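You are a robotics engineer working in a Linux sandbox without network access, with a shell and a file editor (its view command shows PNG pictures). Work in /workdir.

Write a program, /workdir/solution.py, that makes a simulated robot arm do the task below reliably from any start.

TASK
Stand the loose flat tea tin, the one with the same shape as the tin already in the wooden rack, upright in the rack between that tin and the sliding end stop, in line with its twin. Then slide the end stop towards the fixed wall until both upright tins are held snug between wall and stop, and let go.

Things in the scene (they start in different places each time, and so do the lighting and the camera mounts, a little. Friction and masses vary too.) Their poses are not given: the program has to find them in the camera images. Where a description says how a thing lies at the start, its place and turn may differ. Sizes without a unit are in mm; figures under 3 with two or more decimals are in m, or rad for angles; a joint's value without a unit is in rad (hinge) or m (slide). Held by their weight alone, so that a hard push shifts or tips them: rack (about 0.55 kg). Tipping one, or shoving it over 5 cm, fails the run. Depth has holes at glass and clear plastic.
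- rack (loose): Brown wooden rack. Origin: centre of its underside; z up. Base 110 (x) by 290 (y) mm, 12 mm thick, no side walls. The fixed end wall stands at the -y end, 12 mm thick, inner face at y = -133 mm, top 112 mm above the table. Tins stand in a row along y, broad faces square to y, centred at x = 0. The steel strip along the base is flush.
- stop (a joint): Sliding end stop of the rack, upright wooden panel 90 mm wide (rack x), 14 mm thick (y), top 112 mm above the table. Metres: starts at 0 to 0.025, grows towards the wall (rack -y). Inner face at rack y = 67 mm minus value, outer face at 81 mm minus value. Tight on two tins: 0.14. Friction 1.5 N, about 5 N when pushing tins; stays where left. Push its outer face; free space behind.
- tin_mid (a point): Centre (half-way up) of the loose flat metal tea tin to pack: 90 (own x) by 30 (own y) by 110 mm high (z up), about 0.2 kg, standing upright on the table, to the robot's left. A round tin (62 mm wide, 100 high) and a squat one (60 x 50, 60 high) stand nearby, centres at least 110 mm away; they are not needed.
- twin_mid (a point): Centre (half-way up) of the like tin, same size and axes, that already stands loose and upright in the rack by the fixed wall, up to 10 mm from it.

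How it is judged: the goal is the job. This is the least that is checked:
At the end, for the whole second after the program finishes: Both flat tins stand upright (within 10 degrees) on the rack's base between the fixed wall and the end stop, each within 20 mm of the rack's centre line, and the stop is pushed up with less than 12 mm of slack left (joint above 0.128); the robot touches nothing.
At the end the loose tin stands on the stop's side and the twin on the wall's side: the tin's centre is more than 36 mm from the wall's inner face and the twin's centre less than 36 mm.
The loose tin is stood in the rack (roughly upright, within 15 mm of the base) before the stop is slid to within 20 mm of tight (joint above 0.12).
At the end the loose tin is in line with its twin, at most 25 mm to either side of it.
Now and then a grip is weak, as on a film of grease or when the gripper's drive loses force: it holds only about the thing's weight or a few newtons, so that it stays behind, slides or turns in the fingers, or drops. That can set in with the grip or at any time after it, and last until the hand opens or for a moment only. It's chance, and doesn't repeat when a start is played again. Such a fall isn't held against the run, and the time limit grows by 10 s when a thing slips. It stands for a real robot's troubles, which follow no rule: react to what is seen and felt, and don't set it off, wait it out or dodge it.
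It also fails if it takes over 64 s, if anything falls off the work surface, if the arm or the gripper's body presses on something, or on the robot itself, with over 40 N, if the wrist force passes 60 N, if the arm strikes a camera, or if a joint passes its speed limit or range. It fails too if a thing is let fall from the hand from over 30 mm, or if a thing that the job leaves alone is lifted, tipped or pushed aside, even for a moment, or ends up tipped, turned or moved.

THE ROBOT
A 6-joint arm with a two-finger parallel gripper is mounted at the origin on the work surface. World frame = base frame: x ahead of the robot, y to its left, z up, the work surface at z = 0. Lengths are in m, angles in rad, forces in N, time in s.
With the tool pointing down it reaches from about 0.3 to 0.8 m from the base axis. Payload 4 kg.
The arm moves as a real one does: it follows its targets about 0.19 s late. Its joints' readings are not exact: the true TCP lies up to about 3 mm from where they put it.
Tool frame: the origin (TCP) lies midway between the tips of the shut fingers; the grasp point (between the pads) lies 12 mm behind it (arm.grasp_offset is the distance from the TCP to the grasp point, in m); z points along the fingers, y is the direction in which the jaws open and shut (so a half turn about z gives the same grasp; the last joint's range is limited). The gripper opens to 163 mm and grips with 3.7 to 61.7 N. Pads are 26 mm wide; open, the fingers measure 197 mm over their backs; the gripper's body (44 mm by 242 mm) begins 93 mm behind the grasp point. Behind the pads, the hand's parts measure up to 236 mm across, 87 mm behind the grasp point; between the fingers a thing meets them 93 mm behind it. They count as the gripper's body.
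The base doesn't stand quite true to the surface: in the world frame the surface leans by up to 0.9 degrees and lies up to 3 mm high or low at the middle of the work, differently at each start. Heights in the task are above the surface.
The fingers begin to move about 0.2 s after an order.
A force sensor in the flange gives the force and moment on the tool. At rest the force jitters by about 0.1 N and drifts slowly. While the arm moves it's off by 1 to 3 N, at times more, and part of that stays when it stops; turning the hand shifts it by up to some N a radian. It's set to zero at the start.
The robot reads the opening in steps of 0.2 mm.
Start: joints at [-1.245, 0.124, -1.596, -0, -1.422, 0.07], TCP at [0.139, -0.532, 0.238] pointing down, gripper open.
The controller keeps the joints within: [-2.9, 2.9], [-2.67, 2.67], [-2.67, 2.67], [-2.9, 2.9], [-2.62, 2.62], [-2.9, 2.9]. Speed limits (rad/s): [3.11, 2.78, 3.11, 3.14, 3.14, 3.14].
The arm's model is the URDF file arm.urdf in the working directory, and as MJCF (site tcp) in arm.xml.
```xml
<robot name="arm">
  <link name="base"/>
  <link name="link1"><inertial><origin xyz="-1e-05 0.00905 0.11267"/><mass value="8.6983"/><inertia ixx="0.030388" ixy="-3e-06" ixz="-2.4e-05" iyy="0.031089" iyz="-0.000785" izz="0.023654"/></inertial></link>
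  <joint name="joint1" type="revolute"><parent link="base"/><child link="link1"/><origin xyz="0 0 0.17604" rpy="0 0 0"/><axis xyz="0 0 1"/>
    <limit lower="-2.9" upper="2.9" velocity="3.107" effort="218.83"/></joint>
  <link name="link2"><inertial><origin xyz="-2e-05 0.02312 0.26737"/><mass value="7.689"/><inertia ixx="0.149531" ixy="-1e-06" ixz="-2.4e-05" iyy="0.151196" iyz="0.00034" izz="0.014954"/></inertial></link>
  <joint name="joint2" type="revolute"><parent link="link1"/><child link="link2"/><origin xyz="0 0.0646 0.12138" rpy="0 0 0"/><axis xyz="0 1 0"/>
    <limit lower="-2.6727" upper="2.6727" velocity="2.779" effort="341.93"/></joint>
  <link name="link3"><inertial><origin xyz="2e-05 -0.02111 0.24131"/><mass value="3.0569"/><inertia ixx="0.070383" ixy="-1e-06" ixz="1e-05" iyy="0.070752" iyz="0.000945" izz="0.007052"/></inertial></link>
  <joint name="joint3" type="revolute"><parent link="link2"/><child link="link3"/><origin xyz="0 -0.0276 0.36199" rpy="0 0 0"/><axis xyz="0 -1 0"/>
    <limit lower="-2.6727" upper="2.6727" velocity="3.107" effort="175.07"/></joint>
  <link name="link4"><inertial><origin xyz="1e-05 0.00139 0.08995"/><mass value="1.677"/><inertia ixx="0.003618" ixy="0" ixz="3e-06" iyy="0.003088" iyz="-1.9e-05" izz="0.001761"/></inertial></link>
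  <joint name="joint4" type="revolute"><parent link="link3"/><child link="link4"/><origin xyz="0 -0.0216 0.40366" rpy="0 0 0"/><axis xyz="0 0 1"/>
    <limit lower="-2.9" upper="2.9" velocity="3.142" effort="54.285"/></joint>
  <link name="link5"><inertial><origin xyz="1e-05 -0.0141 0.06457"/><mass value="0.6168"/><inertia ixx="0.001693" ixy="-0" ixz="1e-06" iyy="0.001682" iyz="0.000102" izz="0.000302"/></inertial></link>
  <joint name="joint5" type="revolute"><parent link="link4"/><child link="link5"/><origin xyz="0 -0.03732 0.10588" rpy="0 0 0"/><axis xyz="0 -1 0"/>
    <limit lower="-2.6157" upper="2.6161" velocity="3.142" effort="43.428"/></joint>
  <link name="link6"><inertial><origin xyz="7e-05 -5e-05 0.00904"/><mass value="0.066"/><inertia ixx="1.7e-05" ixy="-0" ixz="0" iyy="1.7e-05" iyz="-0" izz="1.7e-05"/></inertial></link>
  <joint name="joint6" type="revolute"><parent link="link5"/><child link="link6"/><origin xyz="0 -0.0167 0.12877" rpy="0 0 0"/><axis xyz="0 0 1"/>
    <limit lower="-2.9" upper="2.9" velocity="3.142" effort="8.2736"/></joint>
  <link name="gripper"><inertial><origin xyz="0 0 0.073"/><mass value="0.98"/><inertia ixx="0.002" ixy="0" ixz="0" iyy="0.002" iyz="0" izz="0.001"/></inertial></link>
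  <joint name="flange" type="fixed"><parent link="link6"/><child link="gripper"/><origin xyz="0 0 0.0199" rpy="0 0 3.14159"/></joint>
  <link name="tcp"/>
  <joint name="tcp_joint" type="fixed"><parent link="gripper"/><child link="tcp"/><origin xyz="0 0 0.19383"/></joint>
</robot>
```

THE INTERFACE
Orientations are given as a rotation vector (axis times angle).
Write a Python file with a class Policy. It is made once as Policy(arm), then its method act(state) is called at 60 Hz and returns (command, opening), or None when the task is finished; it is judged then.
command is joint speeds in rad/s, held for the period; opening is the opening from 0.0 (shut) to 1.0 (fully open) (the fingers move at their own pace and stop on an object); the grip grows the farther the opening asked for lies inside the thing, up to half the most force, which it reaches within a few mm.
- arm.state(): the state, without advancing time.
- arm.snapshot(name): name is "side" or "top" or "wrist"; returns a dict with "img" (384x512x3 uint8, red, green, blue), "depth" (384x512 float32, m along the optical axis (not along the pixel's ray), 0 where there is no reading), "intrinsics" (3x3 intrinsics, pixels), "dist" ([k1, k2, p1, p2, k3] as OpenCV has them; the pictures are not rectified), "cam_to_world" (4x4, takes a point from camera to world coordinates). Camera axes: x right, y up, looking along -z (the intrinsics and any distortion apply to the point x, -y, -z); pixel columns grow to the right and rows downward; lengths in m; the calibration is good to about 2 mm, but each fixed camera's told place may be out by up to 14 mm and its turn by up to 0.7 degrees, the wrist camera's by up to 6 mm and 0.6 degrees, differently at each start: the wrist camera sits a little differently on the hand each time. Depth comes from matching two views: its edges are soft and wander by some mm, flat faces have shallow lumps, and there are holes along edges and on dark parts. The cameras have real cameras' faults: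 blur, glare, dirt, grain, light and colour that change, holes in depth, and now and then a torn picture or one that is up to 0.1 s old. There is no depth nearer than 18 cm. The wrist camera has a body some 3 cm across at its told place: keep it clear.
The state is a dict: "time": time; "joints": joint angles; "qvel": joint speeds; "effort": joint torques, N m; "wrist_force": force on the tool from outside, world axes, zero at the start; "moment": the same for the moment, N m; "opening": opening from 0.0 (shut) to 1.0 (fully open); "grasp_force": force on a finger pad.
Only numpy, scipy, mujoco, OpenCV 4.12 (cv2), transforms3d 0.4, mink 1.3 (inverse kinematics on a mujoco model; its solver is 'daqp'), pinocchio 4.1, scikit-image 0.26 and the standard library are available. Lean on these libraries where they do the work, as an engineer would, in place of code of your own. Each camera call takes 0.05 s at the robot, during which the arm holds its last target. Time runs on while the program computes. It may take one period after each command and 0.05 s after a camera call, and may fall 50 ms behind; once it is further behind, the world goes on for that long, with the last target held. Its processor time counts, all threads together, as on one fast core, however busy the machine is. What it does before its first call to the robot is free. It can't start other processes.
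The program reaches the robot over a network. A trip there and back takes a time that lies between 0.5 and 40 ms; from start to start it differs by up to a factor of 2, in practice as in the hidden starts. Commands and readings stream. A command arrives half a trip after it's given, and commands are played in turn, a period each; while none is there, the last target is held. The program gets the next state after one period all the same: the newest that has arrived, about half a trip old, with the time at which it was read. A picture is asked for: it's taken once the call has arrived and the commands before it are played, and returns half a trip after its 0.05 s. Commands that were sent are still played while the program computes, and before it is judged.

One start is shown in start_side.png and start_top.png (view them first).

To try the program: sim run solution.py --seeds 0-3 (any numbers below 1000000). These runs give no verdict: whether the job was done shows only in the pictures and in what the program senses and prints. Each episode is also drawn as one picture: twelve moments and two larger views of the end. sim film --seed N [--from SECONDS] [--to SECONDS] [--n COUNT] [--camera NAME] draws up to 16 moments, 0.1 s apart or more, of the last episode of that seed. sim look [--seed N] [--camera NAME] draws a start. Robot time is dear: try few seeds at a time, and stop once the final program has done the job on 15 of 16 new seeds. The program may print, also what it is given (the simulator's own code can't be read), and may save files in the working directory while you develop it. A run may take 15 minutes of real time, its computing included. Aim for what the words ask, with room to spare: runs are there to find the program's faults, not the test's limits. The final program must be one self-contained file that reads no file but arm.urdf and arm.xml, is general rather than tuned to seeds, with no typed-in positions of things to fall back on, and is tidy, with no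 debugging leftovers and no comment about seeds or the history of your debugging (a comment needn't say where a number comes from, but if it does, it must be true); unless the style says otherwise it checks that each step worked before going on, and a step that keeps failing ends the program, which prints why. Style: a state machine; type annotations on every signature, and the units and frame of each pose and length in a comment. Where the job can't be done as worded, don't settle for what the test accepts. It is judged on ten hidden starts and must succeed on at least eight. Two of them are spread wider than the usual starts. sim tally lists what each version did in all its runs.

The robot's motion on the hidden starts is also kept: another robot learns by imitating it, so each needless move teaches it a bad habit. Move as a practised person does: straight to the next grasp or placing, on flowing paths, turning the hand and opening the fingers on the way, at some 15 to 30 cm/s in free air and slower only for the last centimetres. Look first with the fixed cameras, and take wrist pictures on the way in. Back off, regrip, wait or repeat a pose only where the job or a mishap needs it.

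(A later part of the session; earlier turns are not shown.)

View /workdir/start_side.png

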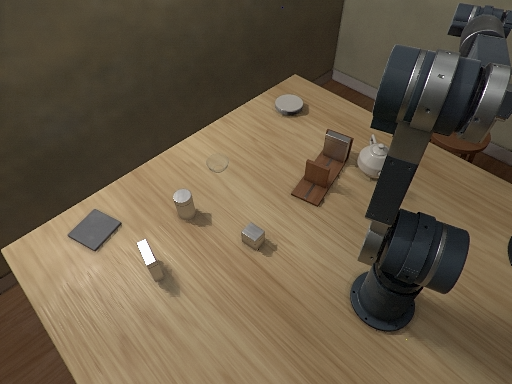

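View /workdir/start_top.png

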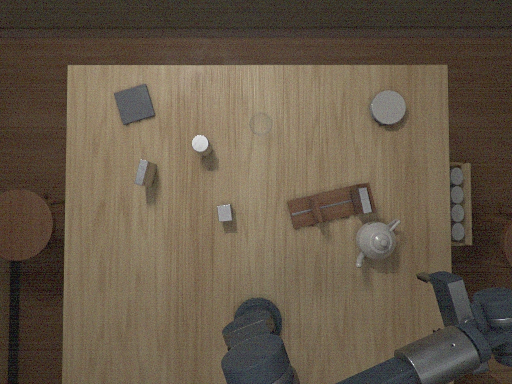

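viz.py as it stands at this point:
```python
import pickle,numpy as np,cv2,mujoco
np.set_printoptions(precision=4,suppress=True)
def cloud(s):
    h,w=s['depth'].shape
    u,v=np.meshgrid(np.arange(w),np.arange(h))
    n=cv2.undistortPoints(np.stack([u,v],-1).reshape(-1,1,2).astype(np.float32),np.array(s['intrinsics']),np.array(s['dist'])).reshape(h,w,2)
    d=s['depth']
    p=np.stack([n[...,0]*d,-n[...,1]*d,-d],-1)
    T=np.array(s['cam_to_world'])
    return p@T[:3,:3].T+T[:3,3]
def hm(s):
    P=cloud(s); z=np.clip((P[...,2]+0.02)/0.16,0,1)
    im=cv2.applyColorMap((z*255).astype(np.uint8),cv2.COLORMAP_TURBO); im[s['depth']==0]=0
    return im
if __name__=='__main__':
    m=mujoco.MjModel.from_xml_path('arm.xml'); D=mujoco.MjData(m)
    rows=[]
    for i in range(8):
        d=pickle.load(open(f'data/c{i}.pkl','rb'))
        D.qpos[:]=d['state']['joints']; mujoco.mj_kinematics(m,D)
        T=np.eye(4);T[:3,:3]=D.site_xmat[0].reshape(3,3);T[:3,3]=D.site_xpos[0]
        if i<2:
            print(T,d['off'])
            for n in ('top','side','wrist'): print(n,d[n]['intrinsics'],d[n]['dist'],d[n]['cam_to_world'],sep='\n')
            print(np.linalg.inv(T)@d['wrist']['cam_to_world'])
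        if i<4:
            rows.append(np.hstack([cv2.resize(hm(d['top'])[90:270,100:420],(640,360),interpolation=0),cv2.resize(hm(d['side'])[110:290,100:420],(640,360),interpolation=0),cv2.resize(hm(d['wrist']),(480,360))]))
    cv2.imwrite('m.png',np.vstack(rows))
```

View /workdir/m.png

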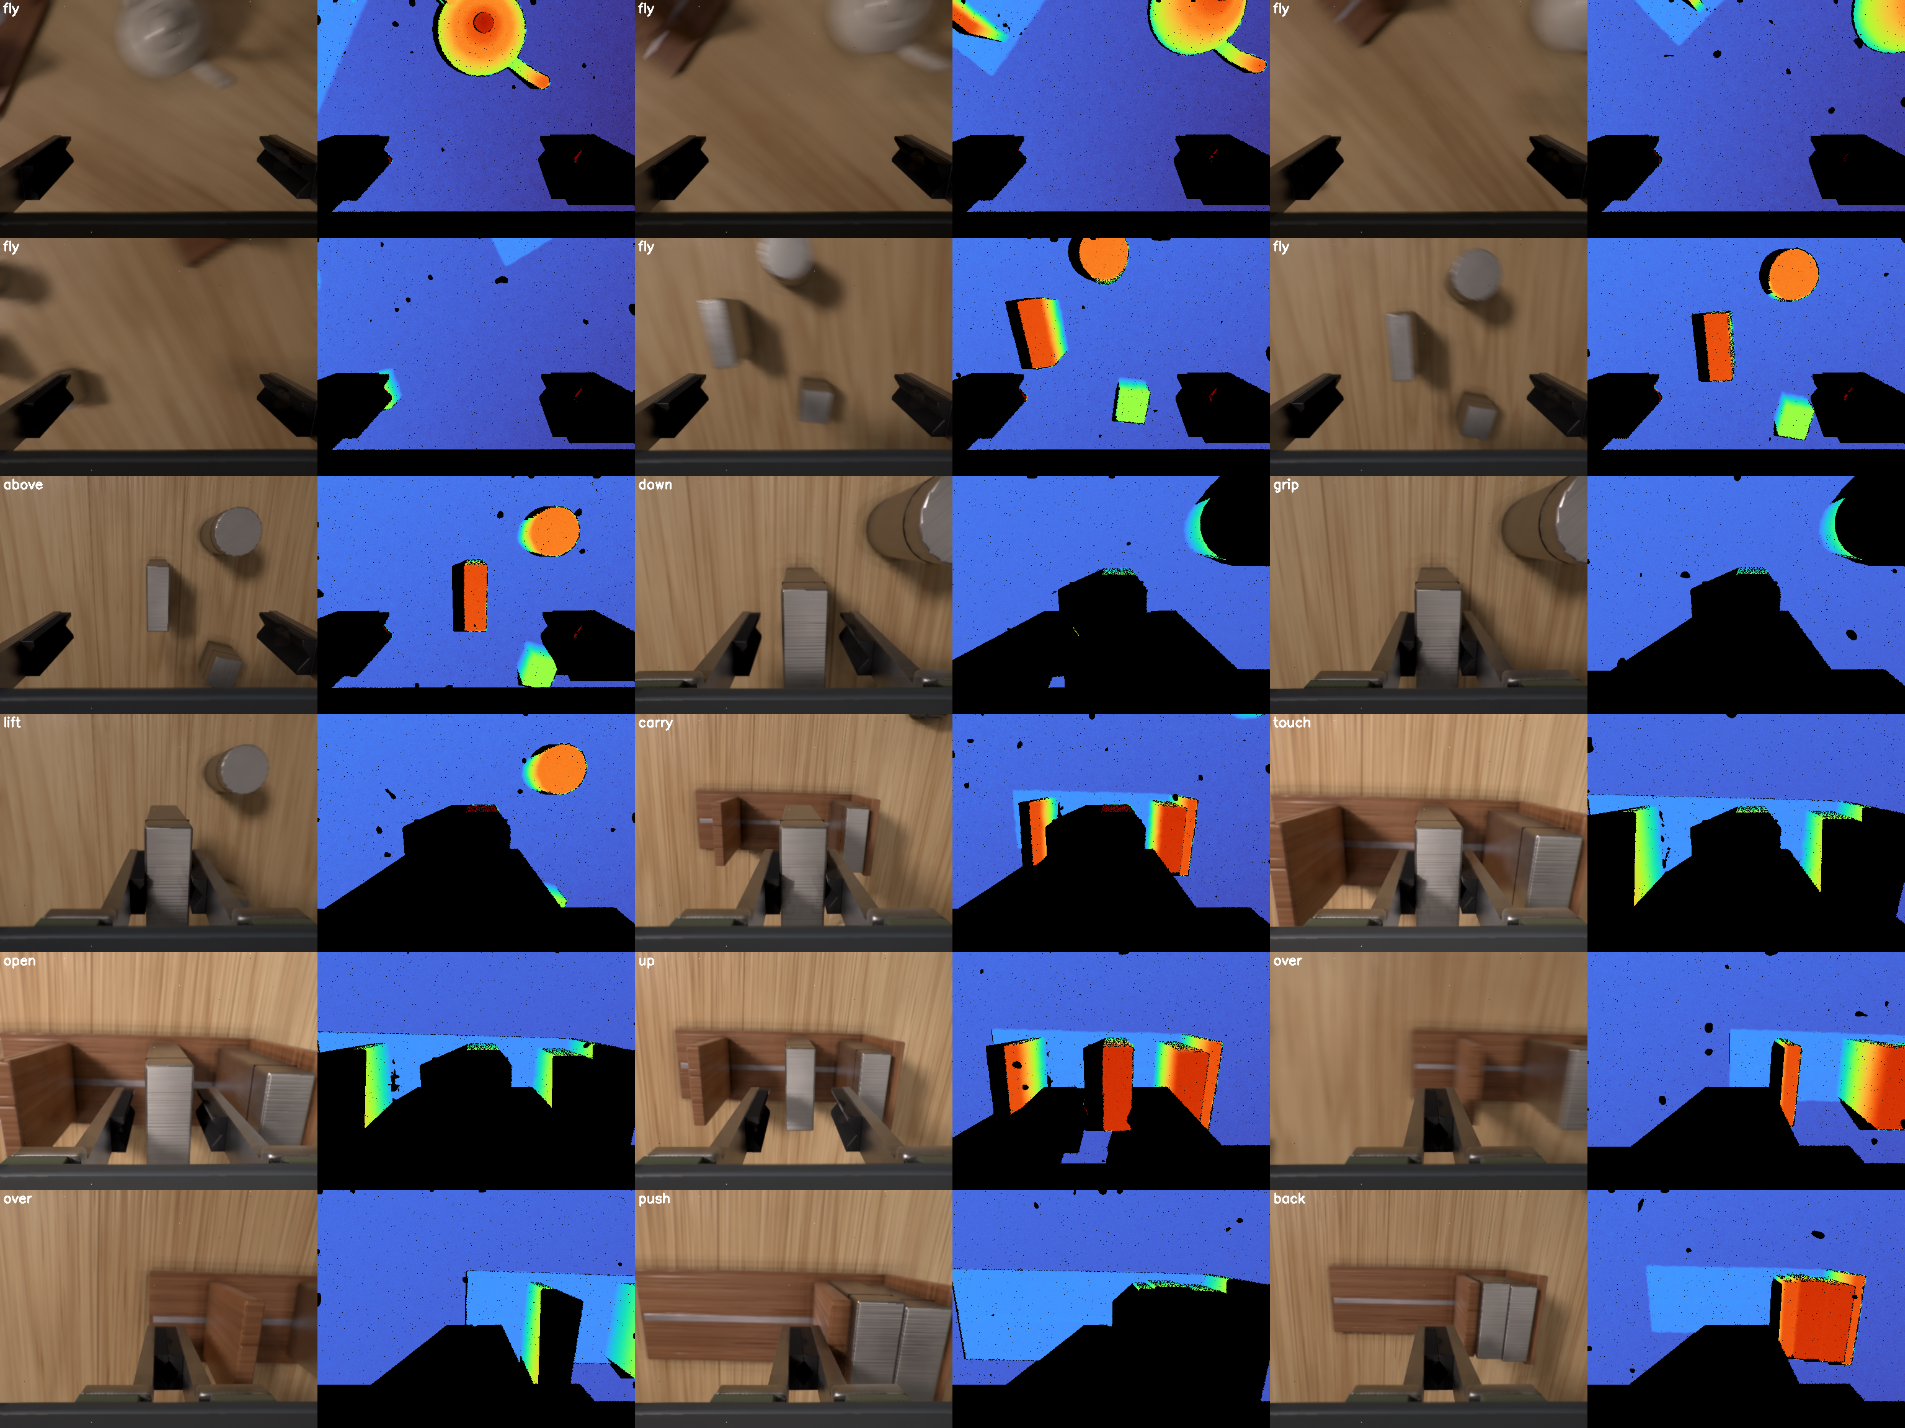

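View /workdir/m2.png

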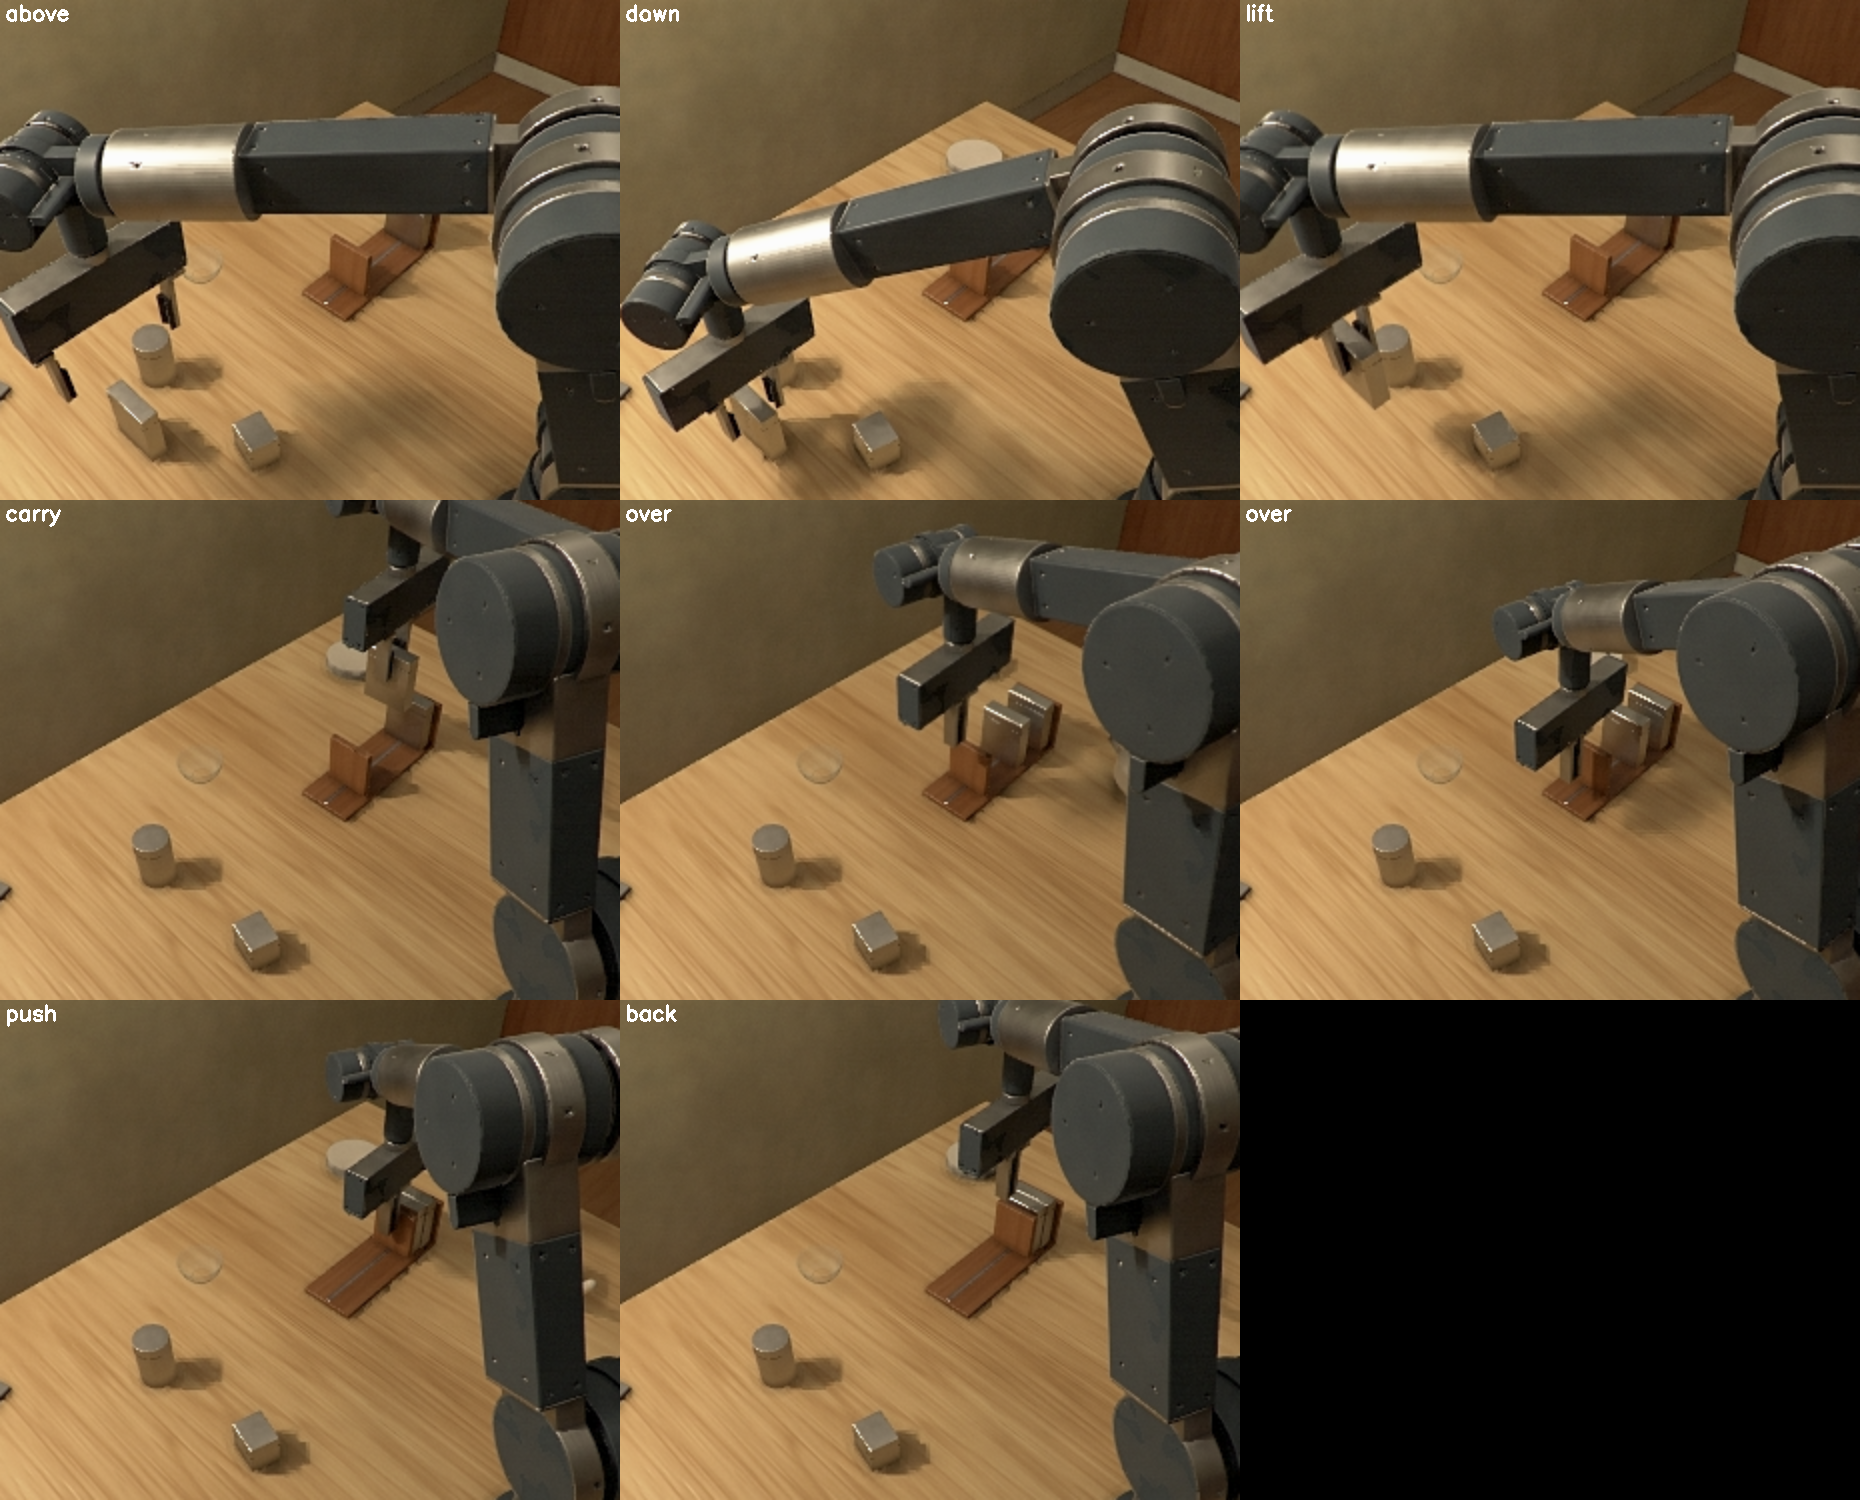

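```bash
cd /workdir; cat > an2.py <<'E'
import pickle,numpy as np,cv2,per
from viz import *
np.set_printoptions(precision=1,suppress=True,linewidth=200)
log,pics,ey=pickle.load(open('data/ex.pkl','rb'))
TC=np.array([[0,.9715,.2369,.0674],[1,0,0,-.006],[0,.2369,-.9715,-.1723],[0,0,0,1]])
W=[];V=[]
for tag,n,st,x in pics:
    if n!='wrist': continue
    if tag in('fly','above'):
        P,c=per.cloud(x,2)
        print(tag,x['cam_to_world'][:3,3]*1000,c*1000,[(b[0]*1000,round(b[1],1),b[2]*1000) for b in per.blobs(P,.104)])
    if tag in ('grip','lift','carry','touch'):
        y=dict(x); y['cam_to_world']=TC; P=cloud(y)[x['depth']>0]*1000
        k=(abs(P[:,1])<25)&(P[:,2]<150); Q=P[k]
        im=np.zeros((450,450,3),np.uint8)
        for p in Q: cv2.circle(im,(int(p[0]*3+60),int(p[2]*3+30)),1,(255,255,255))
        cv2.rectangle(im,(60-135,0),(60+135,30+int(60.5*3)),(0,0,255))
        W.append(im); V.append(cv2.resize(hm(x)[140:290,190:340],(450,450),interpolation=0))
    if tag=='open': A=cv2.resize(x['img'][...,::-1],(900,675))
    if tag=='push': B=cv2.resize(x['img'][...,::-1],(900,675))
cv2.imwrite('m.png',np.vstack([np.hstack(W),np.hstack(V),np.hstack([A,B])]))
E
python an2.py
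```

View /workdir/m.png

```text
fly [ 283.7 -386.4  402.6] [15.   9.  -7.3] [(array([ 172. , -370.4]), np.float64(-88.2), array([10.1,  2. ])), (array([ 197.7, -422.7]), np.float64(34.8), array([17.4, 15.7])), (array([ 308. , -436.8]), np.float64(41.2), array([69.9, 66.7]))]
fly [ 342.1 -280.7  397.9] [14.2  8.7 -7.6] [(array([ 197.4, -421.8]), np.float64(-21.7), array([17.2, 14.7])), (array([ 294.6, -421.7]), np.float64(40.1), array([70.2, 31.7])), (array([ 527.9, -196.5]), np.float64(-2.6), array([31.7, 14.1]))]
fly [ 389.2 -190.6  394.7] [14.1  8.7 -7.9] []
fly [461.6 -46.7 387.2] [13.2  8.3 -8.1] []
fly [578.4 195.5 377.5] [12.2  7.6 -8.3] [(array([557.7, 297.1]), np.float64(1.3), array([85.1, 28.5]))]
fly [606.9 257.9 375.5] [11.7  7.3 -8.2] [(array([558.2, 297.7]), np.float64(0.5), array([83.5, 28.4]))]
above [626.5 297.1 373.4] [11.3  7.1 -7.9] [(array([558.6, 297.9]), np.float64(0.1), array([84. , 26.8]))]
```

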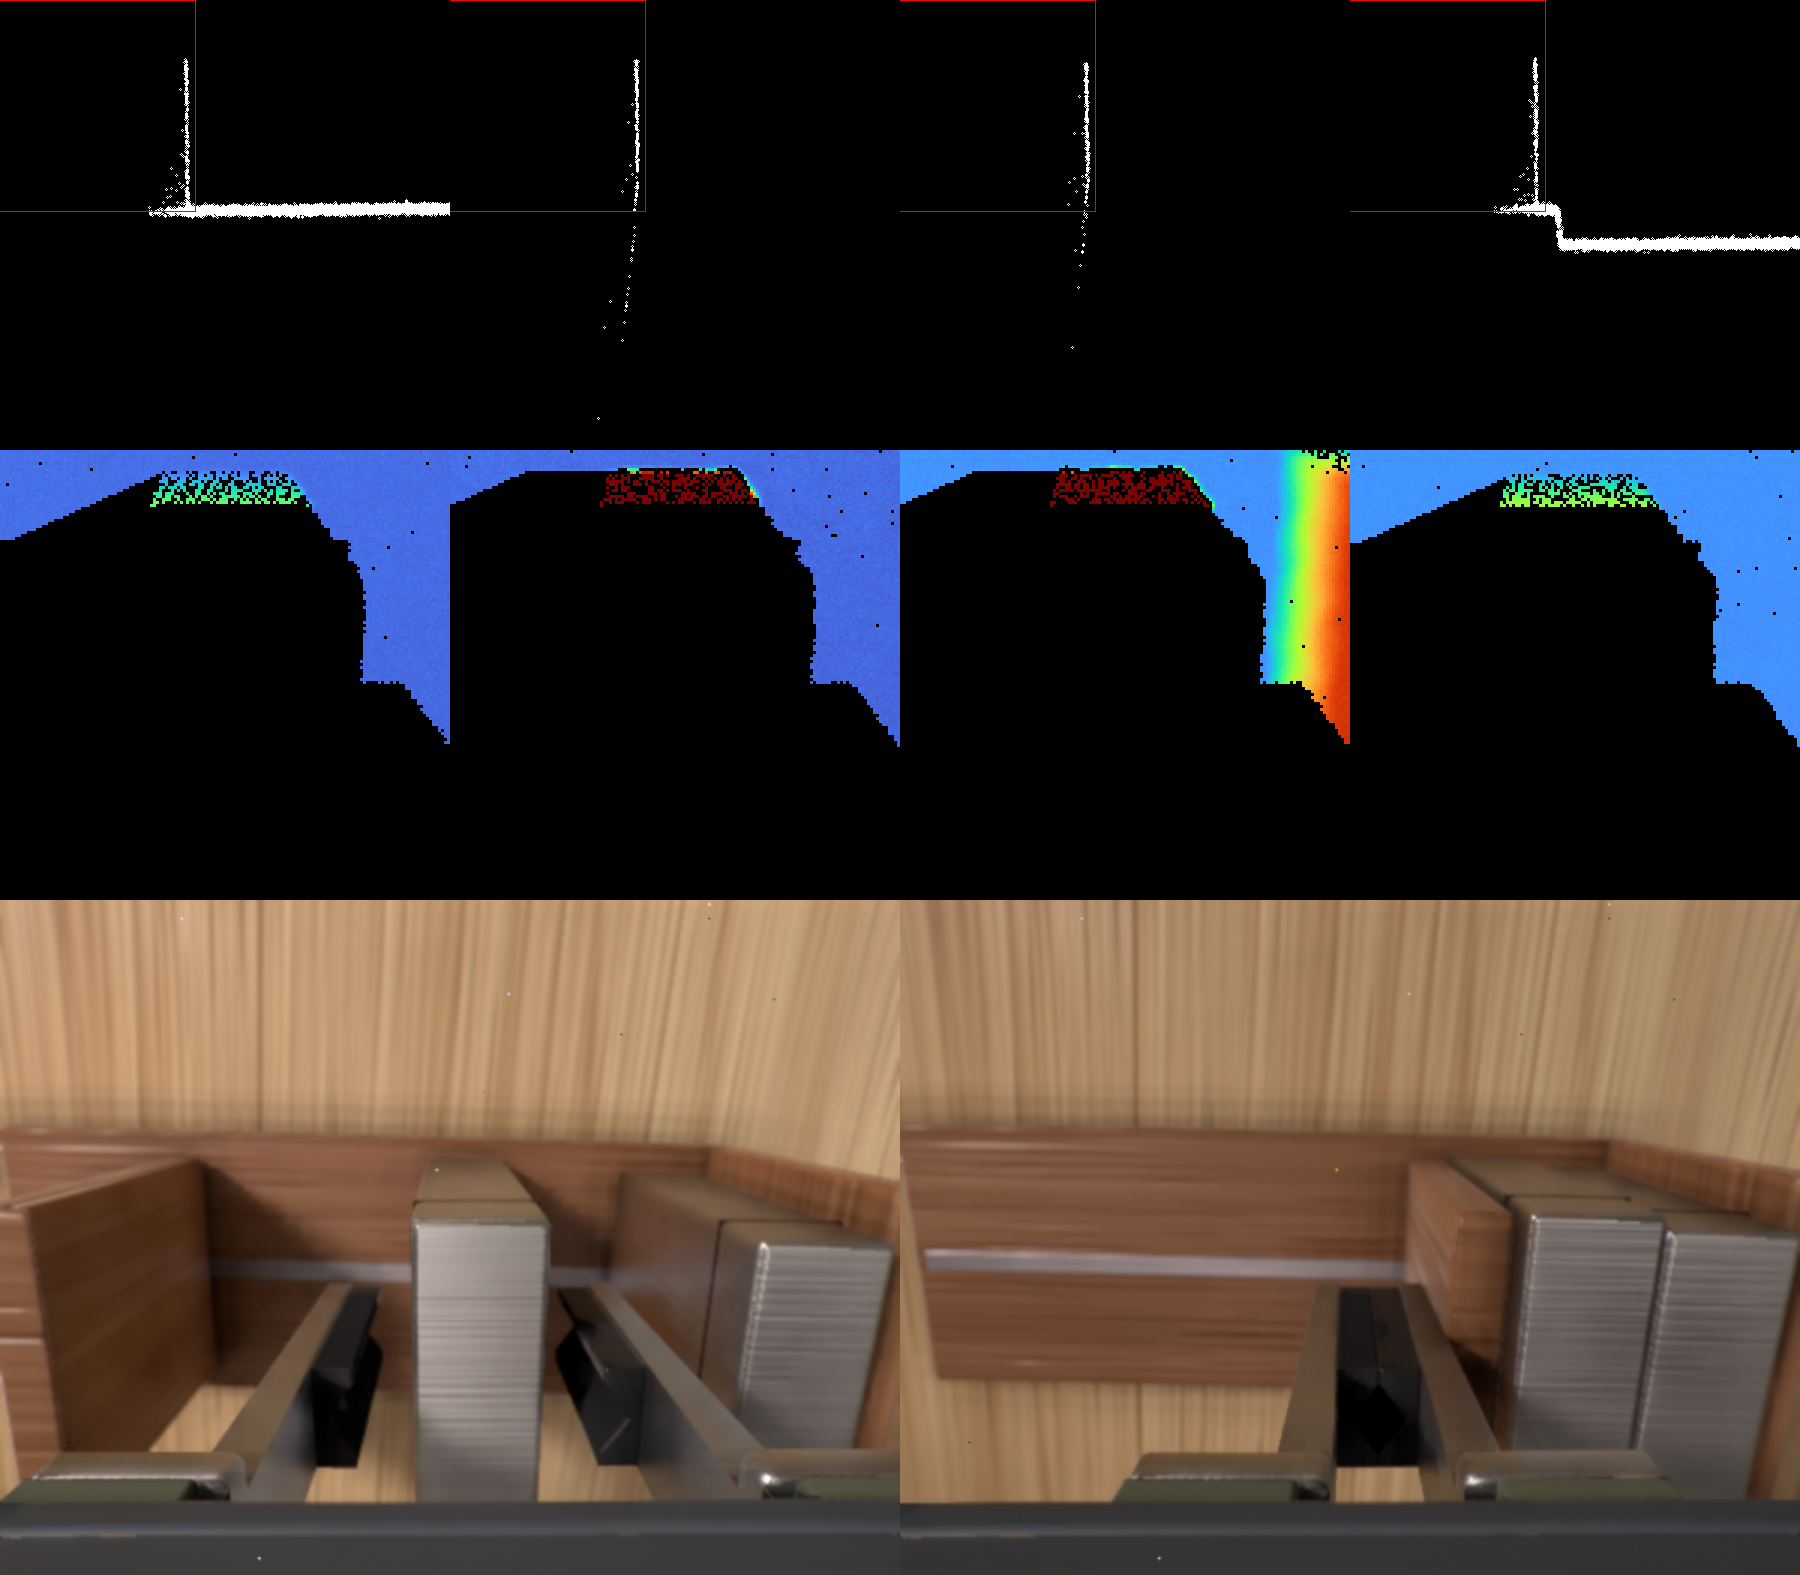

